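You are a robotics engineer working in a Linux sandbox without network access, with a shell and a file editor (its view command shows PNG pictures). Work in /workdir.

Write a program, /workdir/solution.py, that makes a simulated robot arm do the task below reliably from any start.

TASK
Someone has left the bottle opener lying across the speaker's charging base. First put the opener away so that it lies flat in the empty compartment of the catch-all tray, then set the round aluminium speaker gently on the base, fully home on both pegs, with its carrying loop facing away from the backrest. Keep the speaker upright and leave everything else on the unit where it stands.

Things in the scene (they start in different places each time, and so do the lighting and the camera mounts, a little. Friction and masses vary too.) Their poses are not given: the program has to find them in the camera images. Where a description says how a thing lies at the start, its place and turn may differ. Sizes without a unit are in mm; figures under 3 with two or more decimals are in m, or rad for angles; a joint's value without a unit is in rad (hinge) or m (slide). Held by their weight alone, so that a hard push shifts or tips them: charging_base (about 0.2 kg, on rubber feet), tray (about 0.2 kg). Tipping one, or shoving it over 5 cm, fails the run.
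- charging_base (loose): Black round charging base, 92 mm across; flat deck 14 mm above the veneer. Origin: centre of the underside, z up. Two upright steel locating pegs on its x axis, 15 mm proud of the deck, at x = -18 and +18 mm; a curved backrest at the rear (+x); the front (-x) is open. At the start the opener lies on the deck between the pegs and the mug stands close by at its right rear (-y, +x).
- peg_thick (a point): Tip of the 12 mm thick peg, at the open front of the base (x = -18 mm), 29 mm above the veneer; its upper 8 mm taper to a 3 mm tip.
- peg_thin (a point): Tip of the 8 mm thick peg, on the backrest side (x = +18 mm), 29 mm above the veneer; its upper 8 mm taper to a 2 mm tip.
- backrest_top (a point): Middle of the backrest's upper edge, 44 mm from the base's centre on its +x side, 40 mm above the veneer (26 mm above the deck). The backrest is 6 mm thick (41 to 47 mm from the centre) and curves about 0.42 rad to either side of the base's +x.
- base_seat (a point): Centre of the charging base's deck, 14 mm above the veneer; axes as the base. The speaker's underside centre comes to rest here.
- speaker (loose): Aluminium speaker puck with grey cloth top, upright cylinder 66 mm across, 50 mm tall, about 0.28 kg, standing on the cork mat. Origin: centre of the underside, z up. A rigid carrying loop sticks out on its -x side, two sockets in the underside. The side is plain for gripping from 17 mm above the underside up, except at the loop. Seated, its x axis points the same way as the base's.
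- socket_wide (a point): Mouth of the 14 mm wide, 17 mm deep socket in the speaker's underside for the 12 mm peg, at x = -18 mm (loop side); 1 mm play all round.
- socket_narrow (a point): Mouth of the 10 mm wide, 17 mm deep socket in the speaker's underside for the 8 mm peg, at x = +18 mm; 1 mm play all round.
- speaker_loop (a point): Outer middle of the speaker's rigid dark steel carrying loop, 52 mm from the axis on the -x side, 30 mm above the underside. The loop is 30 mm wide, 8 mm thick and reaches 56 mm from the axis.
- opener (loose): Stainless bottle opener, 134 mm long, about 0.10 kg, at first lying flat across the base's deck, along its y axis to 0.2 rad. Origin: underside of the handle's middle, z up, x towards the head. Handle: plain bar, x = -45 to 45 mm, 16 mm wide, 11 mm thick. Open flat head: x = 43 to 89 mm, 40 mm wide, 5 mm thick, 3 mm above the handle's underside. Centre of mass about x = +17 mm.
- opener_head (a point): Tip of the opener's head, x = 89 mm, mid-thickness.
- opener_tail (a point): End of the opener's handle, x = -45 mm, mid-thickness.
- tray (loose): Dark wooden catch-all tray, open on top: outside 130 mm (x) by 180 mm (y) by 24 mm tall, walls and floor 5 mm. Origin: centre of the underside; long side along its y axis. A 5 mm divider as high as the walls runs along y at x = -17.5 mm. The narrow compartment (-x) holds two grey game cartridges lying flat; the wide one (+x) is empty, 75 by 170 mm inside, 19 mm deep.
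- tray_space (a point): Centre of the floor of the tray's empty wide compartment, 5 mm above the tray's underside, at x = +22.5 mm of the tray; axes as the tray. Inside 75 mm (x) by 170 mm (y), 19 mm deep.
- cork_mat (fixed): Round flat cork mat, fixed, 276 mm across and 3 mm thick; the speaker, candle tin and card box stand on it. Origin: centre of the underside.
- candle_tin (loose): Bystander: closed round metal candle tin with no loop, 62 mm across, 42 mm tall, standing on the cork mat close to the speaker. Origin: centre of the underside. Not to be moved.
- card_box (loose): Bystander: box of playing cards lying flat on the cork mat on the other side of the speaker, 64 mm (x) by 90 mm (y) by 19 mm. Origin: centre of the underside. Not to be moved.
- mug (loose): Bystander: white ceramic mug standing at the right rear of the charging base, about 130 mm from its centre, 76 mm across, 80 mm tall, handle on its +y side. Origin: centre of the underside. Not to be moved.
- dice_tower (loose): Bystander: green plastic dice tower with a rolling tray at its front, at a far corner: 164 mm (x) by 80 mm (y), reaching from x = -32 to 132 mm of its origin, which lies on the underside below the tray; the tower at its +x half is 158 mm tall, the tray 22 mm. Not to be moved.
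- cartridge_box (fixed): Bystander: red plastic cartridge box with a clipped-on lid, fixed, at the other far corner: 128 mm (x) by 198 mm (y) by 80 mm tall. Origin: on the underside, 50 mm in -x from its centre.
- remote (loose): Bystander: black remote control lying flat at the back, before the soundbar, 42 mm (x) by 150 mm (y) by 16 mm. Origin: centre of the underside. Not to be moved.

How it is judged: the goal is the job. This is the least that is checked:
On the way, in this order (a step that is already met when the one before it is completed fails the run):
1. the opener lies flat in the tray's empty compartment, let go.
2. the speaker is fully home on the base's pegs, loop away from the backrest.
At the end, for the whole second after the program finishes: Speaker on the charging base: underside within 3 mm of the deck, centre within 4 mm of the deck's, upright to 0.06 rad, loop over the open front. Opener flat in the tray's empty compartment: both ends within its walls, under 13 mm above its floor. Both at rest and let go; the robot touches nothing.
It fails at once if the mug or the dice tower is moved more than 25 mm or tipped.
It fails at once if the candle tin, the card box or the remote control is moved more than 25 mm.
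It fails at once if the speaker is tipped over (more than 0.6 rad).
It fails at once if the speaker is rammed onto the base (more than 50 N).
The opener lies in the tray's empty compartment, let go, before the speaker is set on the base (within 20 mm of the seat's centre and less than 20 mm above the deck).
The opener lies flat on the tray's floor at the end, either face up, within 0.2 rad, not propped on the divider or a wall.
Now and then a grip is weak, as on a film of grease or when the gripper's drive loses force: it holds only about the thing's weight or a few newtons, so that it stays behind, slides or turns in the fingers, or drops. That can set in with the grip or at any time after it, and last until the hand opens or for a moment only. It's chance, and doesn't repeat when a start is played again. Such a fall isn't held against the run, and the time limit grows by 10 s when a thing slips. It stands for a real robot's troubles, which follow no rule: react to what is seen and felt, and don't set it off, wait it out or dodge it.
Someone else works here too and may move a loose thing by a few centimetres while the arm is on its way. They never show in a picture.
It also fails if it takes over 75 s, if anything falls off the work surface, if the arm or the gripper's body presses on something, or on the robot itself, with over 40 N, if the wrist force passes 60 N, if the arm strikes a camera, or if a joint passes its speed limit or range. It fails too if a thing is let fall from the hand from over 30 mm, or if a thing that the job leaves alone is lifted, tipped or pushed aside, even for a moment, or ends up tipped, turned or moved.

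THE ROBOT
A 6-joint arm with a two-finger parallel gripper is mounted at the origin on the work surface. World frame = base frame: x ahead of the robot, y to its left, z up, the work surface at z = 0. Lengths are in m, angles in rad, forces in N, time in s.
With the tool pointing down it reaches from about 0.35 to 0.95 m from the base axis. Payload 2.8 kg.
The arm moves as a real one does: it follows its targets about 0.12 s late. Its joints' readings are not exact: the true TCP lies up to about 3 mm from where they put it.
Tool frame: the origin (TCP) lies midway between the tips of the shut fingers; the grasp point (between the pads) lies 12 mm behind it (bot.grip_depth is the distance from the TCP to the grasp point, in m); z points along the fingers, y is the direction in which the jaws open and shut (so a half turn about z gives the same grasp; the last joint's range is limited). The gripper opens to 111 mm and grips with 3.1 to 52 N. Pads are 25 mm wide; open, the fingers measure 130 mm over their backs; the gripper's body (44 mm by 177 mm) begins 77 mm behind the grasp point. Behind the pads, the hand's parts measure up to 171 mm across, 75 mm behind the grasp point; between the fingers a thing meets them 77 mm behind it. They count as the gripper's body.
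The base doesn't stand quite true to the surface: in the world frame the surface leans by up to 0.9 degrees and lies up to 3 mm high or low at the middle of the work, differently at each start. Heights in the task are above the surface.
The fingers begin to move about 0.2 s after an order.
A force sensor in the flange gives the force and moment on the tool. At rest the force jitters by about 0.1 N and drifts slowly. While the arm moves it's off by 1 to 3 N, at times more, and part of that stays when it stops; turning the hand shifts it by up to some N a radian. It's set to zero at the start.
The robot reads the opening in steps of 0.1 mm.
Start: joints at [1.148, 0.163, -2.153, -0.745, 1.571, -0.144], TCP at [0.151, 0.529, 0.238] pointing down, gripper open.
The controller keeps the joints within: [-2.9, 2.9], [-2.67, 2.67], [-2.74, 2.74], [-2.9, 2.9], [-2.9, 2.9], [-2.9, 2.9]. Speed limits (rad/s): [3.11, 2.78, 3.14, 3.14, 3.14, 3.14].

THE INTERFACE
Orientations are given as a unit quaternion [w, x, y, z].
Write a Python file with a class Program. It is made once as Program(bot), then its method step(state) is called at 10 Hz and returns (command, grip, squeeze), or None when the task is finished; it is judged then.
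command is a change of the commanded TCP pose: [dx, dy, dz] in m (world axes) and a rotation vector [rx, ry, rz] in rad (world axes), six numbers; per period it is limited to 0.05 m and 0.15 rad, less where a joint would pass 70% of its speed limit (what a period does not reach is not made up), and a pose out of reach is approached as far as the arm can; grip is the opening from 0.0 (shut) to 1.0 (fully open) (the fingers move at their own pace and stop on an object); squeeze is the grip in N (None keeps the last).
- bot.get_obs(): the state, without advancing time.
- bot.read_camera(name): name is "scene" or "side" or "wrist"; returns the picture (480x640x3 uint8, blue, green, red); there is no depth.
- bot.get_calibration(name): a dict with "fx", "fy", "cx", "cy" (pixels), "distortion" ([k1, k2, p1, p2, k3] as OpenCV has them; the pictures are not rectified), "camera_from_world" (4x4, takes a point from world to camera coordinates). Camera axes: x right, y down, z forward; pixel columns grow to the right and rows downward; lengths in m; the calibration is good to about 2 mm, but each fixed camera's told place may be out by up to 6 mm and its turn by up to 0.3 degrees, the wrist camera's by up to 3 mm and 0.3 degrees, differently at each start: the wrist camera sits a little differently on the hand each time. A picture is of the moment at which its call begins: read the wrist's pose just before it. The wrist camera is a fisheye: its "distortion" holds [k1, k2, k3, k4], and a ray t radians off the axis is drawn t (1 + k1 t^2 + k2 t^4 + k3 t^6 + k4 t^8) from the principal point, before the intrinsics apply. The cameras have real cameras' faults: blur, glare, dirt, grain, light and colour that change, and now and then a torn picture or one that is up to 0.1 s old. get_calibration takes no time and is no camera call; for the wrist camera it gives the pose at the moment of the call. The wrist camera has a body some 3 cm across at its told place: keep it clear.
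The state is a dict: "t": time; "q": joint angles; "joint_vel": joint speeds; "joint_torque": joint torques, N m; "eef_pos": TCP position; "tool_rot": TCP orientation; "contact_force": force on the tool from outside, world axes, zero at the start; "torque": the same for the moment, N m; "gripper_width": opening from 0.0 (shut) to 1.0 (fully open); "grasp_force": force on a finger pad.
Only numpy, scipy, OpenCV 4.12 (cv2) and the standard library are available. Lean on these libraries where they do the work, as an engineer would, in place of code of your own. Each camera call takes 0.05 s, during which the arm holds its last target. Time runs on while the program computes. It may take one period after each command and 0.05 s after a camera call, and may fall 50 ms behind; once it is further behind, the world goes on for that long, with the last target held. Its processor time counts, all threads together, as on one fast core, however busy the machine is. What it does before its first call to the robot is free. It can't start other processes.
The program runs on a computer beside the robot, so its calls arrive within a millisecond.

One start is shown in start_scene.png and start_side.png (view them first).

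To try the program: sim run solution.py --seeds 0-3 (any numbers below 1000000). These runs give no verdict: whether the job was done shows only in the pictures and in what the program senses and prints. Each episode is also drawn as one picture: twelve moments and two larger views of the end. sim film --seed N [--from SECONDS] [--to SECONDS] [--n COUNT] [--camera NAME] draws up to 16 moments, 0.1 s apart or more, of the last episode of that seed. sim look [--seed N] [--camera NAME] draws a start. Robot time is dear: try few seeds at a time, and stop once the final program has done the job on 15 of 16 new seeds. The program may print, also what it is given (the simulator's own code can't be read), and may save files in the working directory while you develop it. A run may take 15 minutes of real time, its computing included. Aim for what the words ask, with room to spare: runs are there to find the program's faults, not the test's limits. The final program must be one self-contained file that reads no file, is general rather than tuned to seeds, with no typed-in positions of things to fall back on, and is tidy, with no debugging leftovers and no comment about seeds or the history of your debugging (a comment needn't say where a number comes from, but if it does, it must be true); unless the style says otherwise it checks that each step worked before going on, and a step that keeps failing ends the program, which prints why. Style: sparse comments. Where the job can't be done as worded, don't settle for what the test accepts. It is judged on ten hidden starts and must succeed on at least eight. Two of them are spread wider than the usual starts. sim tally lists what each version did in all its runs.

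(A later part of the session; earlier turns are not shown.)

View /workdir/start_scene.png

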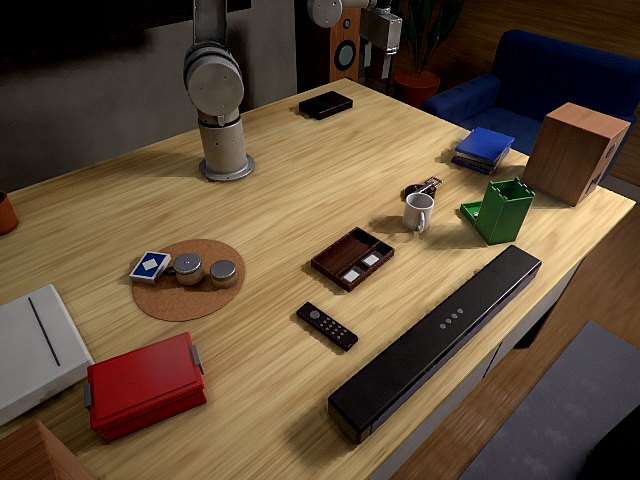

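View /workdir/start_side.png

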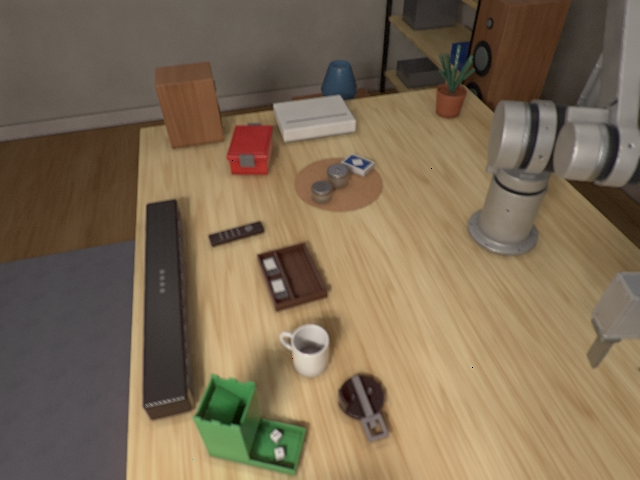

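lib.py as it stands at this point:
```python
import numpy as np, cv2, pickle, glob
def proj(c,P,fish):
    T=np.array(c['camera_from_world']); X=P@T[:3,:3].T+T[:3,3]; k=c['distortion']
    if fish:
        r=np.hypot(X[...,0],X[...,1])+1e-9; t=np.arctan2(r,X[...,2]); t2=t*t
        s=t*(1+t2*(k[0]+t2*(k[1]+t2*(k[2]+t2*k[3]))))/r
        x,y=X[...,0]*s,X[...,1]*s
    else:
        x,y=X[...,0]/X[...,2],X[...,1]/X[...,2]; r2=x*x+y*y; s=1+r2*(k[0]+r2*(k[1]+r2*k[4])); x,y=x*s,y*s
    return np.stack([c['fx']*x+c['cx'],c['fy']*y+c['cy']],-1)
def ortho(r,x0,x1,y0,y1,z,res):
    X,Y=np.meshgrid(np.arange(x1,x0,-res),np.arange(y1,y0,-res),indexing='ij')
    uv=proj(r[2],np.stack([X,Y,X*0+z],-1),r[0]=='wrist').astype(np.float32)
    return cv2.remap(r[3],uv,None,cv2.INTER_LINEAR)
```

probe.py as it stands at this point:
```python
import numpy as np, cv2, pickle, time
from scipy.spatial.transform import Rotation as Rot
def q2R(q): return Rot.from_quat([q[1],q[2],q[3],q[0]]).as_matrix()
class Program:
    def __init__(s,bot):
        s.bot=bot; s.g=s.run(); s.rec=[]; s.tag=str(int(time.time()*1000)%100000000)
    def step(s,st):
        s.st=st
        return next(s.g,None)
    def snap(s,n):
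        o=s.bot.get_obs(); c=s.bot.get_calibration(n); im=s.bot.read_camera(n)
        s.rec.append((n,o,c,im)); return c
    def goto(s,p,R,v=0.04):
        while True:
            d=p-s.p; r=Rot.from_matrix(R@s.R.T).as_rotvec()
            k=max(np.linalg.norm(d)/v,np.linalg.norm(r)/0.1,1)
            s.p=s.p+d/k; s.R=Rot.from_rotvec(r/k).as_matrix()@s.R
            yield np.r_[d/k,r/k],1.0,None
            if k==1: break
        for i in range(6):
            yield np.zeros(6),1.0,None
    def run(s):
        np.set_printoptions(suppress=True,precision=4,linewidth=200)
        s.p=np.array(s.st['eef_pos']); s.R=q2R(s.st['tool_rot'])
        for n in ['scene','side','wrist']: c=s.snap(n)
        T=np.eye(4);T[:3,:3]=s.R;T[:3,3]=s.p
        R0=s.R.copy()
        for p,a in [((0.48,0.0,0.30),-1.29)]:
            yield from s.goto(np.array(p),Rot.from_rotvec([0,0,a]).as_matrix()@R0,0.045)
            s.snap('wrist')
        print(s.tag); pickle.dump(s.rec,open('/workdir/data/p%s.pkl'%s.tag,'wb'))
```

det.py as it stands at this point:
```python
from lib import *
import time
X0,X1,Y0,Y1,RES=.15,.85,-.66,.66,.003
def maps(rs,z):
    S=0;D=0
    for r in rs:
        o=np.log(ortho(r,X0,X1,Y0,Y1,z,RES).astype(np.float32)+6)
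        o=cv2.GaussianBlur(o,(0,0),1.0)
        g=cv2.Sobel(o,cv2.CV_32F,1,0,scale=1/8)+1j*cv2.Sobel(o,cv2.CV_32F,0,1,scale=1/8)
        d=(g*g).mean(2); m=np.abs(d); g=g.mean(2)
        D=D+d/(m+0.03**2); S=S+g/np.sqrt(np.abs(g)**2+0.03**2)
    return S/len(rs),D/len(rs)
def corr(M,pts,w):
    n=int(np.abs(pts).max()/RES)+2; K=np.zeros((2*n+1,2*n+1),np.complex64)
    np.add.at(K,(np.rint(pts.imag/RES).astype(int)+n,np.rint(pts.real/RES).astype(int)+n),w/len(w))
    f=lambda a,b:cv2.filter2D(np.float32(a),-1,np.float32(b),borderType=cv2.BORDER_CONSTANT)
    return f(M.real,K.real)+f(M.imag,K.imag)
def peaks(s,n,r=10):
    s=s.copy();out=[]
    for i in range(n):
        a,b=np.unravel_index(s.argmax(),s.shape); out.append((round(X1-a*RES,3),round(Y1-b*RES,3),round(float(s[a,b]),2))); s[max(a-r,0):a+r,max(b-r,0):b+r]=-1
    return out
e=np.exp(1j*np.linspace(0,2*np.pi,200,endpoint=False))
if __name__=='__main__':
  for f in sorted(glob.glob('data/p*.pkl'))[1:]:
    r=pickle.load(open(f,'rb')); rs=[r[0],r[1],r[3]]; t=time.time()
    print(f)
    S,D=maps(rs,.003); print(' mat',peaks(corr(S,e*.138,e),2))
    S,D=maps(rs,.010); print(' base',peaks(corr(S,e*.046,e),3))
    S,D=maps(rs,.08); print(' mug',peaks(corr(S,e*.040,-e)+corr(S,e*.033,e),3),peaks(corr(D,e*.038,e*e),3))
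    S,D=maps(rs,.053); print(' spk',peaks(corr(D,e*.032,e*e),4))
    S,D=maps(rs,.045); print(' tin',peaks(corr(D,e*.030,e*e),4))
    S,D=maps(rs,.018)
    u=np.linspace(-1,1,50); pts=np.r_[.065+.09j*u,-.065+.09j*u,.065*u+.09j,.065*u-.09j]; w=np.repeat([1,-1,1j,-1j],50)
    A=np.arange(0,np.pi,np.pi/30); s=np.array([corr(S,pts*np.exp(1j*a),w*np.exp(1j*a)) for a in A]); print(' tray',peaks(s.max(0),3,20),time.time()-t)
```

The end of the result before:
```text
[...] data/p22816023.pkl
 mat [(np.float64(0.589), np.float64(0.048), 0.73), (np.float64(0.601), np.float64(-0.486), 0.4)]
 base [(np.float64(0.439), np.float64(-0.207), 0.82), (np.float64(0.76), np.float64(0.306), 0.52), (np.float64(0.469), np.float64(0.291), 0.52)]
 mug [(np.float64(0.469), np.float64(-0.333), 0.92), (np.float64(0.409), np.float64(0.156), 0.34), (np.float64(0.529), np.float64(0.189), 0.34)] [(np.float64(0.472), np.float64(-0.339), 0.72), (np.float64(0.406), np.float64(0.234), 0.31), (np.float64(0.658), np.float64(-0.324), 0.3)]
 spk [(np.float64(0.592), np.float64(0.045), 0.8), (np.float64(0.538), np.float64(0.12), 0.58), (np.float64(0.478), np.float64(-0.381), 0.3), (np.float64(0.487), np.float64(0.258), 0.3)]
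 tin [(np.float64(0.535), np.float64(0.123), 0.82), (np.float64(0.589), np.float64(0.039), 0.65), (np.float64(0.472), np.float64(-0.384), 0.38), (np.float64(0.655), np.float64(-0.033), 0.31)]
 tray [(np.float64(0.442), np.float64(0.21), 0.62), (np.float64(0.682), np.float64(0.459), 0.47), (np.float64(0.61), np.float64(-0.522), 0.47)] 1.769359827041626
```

```bash
cd /workdir; python3 - <<'E'
s=open('probe.py').read()
s=s.replace("        print(s.tag); pickle.dump","""        rs=[s.rec[0],s.rec[1],s.rec[3]]
        f=lambda M,p,w:np.array(peaks(corr(M,p,w),1)[0][:2])
        b=f(maps(rs,.01)[0],e*.046,e); k=f(maps(rs,.053)[1],e*.032,e*e)
        S=maps(rs,.018)[0]
        u=np.linspace(-1,1,50); pts=np.r_[.065+.09j*u,-.065+.09j*u,.065*u+.09j,.065*u-.09j]; w=np.repeat([1,-1,1j,-1j],50)
        t=np.array(peaks(np.max([corr(S,pts*np.exp(1j*a),w*np.exp(1j*a)) for a in np.arange(0,np.pi,np.pi/30)],0),1)[0][:2])
        print(b,k,t)
        R=s.R.copy()
        for p,h in [(t,.10),(b,.10),(k,.10)]:
            yield from s.goto(np.r_[p+[-.06,0],.15],R,.045); s.snap('wrist')
            yield from s.goto(np.r_[p+[-.04,0],.09],R,.045); s.snap('wrist')
            yield from s.goto(np.r_[p+[0,0],.08],R,.045); s.snap('wrist')
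            yield from s.goto(np.r_[p+[0,0],.15],R,.045)
        print(s.tag); pickle.dump""").replace('data/p%s','data/c%s').replace('range(6)','range(4)')
open('probe2.py','w').write(open('lib.py').read()+open('det.py').read().split("if __name__")[0].replace('from lib import *','')+s)
E
sim run probe2.py --seeds 1,5,6 | grep -v peaks
python3 -c "
from lib import *
fs=sorted(glob.glob('data/c*.pkl'));print(fs)
R=[pickle.load(open(f,'rb')) for f in fs]
def g(im): return np.uint8(255*np.clip(im/np.percentile(im,99),0,1)**.7)
for j,nm in enumerate(['t','b','k']):
  cv2.imwrite('v%s.png'%nm,np.vstack([np.hstack([cv2.resize(g(r[4+3*j+i][3][130:370,210:490]),None,fx=2.2,fy=2.2,interpolation=cv2.INTER_CUBIC) for i in range(3)]) for r in R]))"
```

View /workdir/vb.png

View /workdir/vk.png

View /workdir/vt.png

```text
seed 1: ran (14.9 s, 2.05 s of it while the program computed)
  printed:
    [ 0.568 -0.024] [ 0.373 -0.381] [0.478 0.348]
    22903148
seed 5: ran (15.06 s, 1.91 s of it while the program computed)
  printed:
    [ 0.505 -0.324] [0.385 0.339] [0.535 0.105]
    22903197
seed 6: ran (14.66 s, 1.91 s of it while the program computed)
  printed:
    [ 0.535 -0.228] [0.388 0.399] [0.643 0.03 ]
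    22903149
seed 1 drawn, picture: /workdir/pics/film_12_1.png
seed 5 drawn, picture: /workdir/pics/film_12_5.png
seed 6 drawn, picture: /workdir/pics/film_12_6.png
3 run
['data/c22903148.pkl', 'data/c22903149.pkl', 'data/c22903197.pkl']
```

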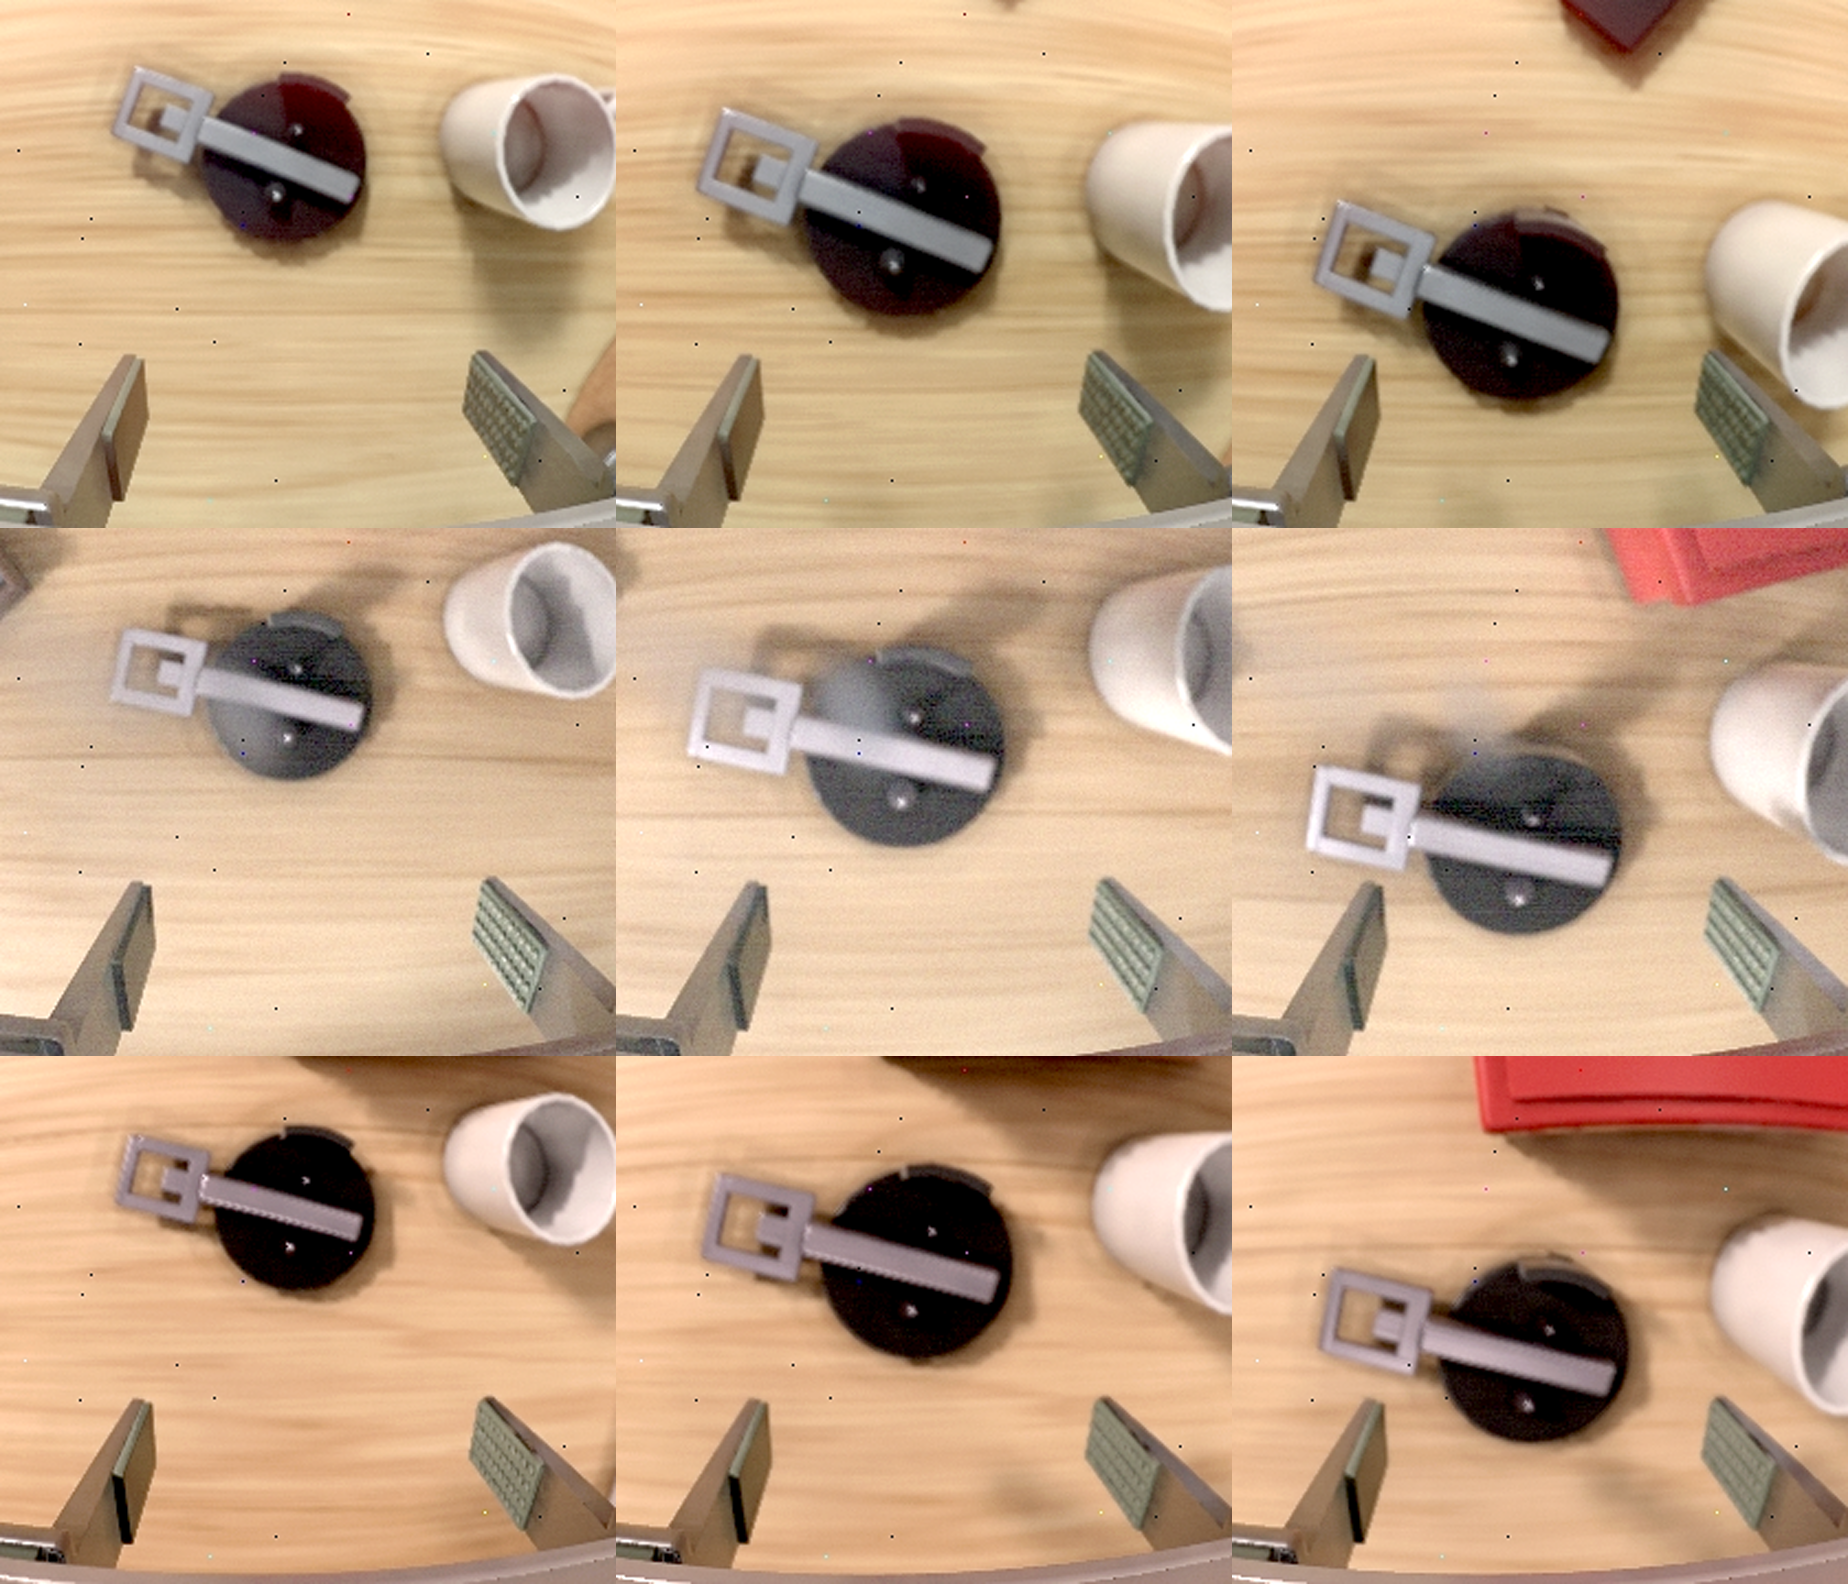

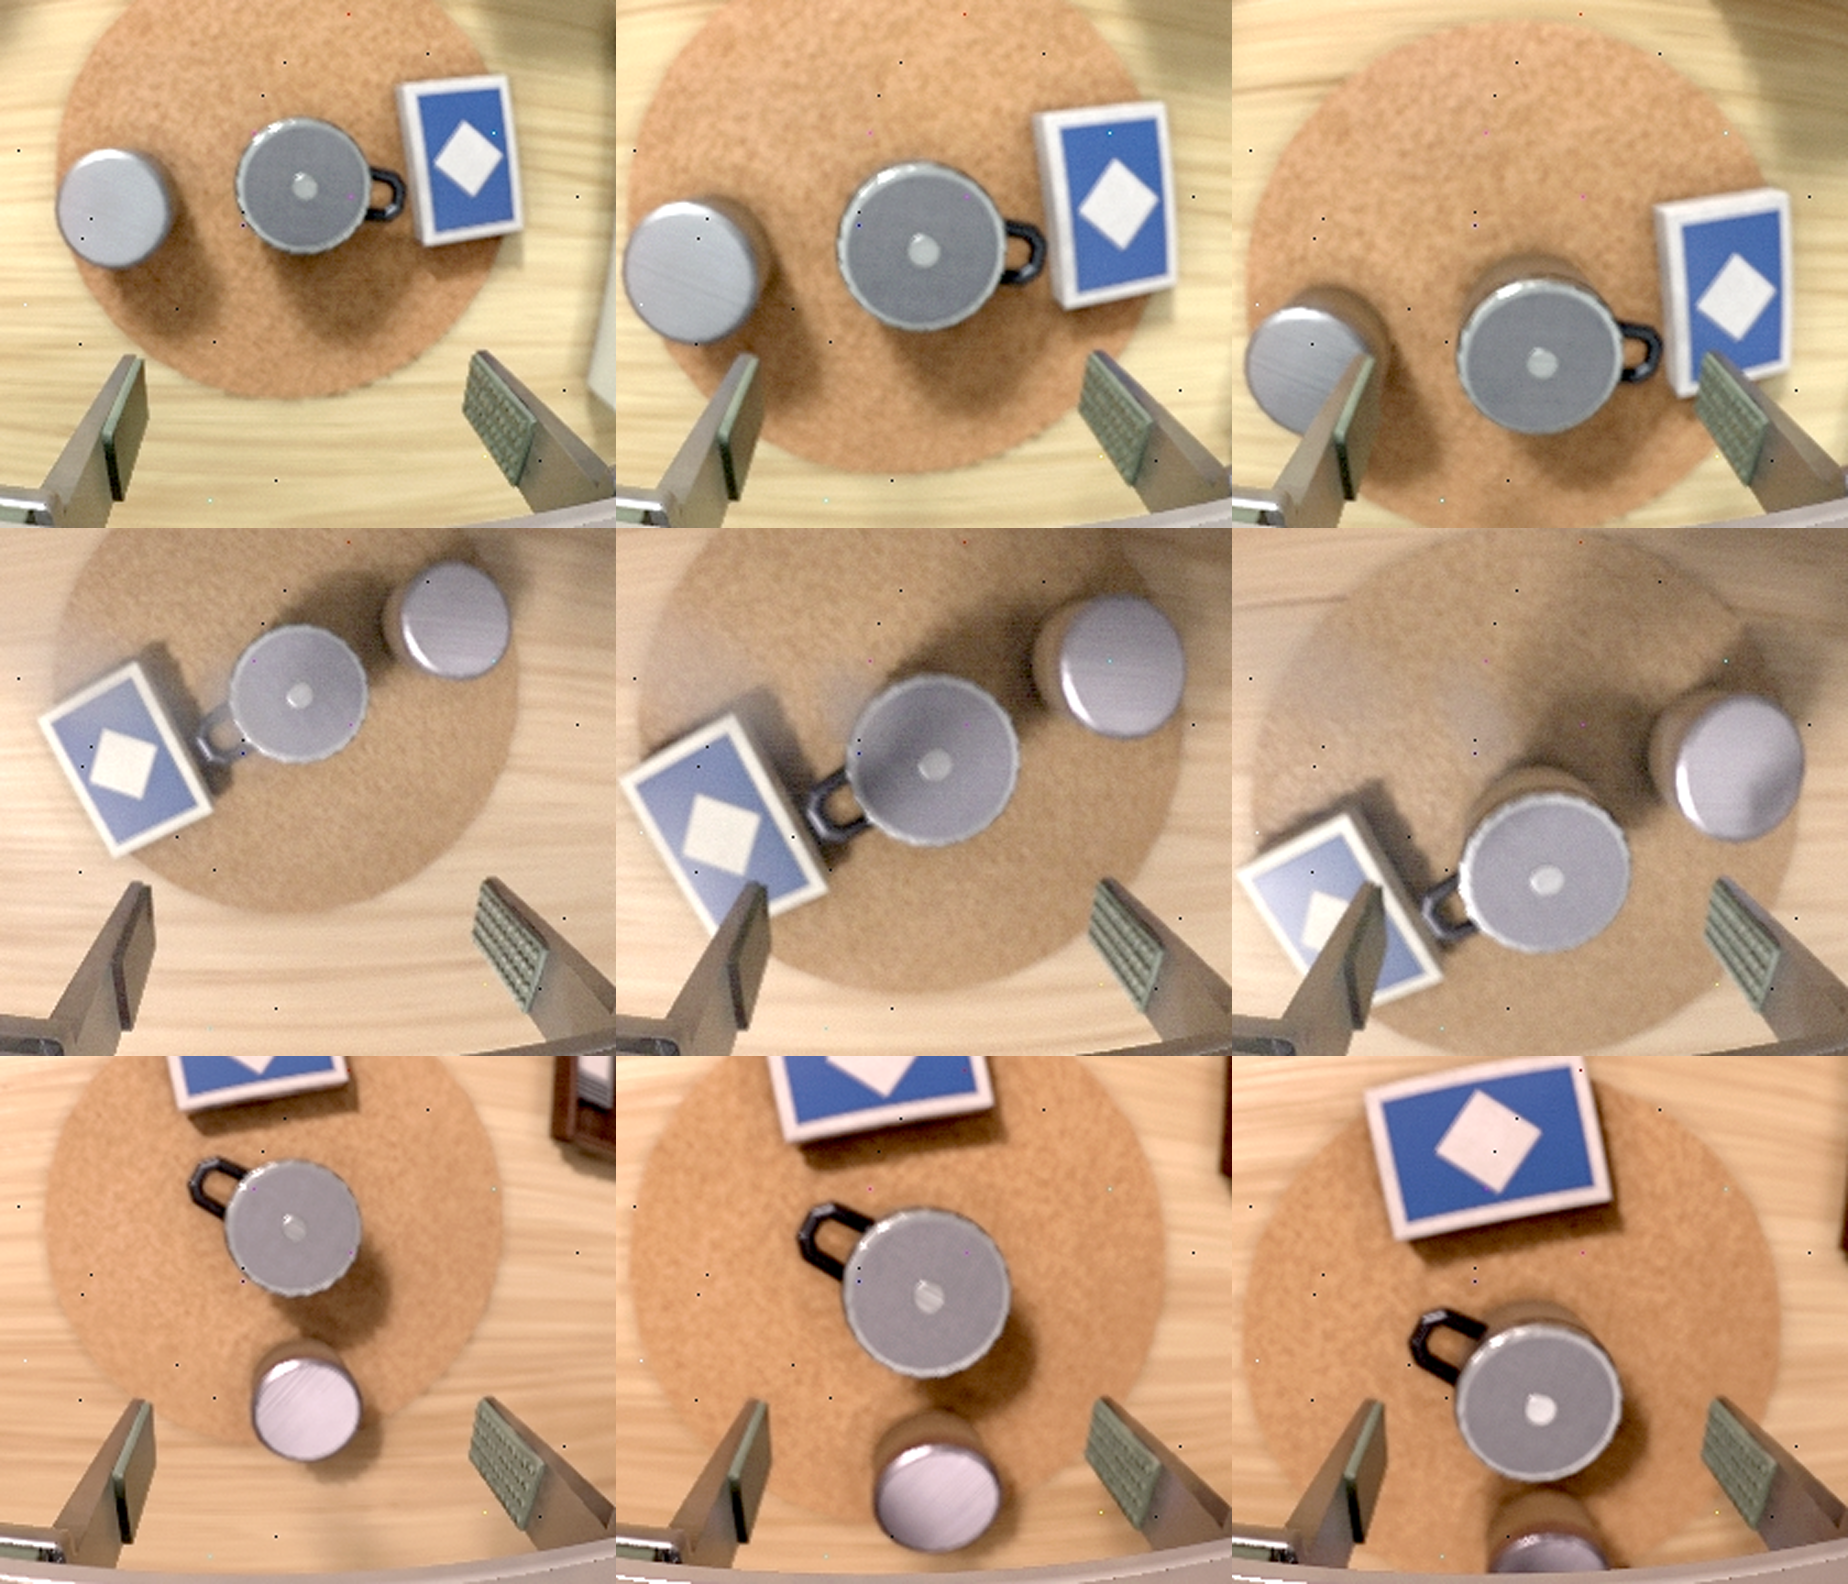

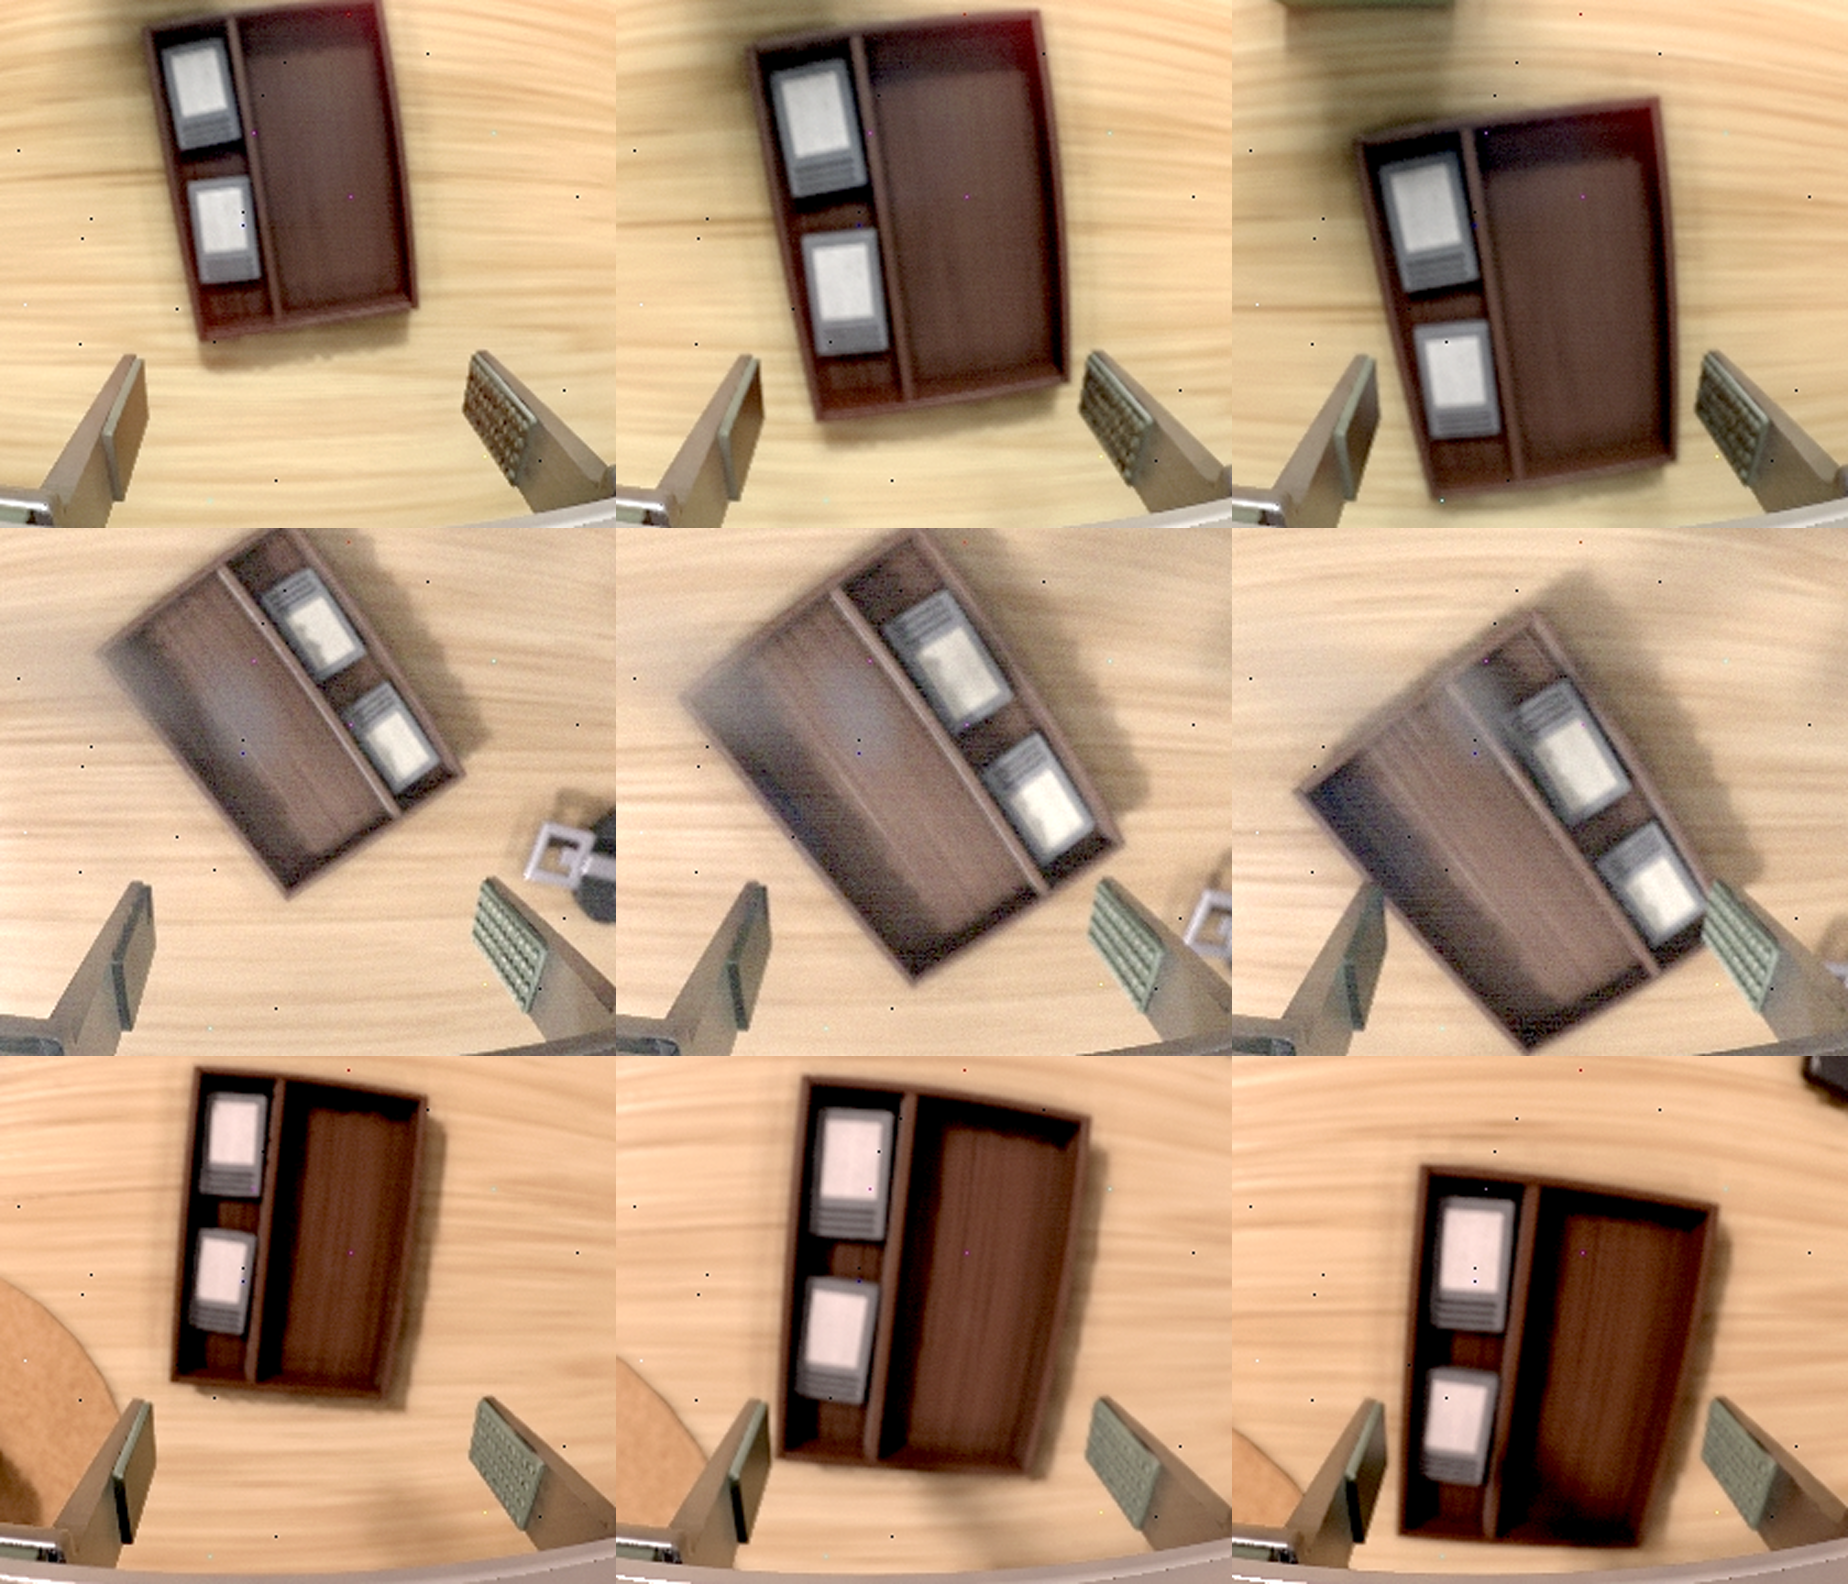

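```bash
cd /workdir; python3 -c "
from lib import *
R=[pickle.load(open(f,'rb')) for f in sorted(glob.glob('data/c*.pkl'))]
B=[(.568,-.024),(.535,-.228),(.505,-.324)];K=[(.373,-.381),(.388,.399),(.385,.339)]
def g(im): return np.uint8(255*np.clip(im/np.percentile(im,99),0,1)**.7)
rows=[]
for r,b,k in zip(R,B,K):
  a=g(ortho(r[8],b[0]-.07,b[0]+.07,b[1]-.06,b[1]+.11,.022,.00025))[:560,:680]
  c=g(ortho(r[11],k[0]-.07,k[0]+.07,k[1]-.07,k[1]+.07,.053,.00025))[:560,:560]
  d=g(ortho(r[11],k[0]-.07,k[0]+.07,k[1]-.07,k[1]+.07,.035,.00025))[:560,:560]
  rows.append(np.hstack([a,c,d]))
cv2.imwrite('v.png',np.vstack(rows))
for r in R:
  o,c=r[8][1],r[8][2]
  from scipy.spatial.transform import Rotation as Ro
  T=np.eye(4);T[:3,:3]=Ro.from_quat(o['tool_rot'],scalar_first=True).as_matrix();T[:3,3]=o['eef_pos'];print(np.round(np.linalg.inv(c['camera_from_world']@T),4), c['fx'],c['cx'],c['cy'])
"
```

View /workdir/v.png

```text
[[-0.000e+00 -9.548e-01 -2.971e-01  8.400e-02]
 [ 1.000e+00  1.000e-04 -4.000e-04 -2.290e-02]
 [ 4.000e-04 -2.971e-01  9.548e-01 -1.619e-01]
 [ 0.000e+00  0.000e+00  0.000e+00  1.000e+00]] 247.69600000000003 322.44 260.308
[[-0.000e+00 -9.548e-01 -2.971e-01  8.400e-02]
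 [ 1.000e+00  1.000e-04 -4.000e-04 -2.290e-02]
 [ 4.000e-04 -2.971e-01  9.548e-01 -1.619e-01]
 [ 0.000e+00  0.000e+00  0.000e+00  1.000e+00]] 247.69600000000003 322.44 260.308
[[-0.000e+00 -9.548e-01 -2.971e-01  8.400e-02]
 [ 1.000e+00  1.000e-04 -4.000e-04 -2.290e-02]
 [ 4.000e-04 -2.971e-01  9.548e-01 -1.619e-01]
 [ 0.000e+00  0.000e+00  0.000e+00  1.000e+00]] 247.69600000000003 322.44 260.308
```

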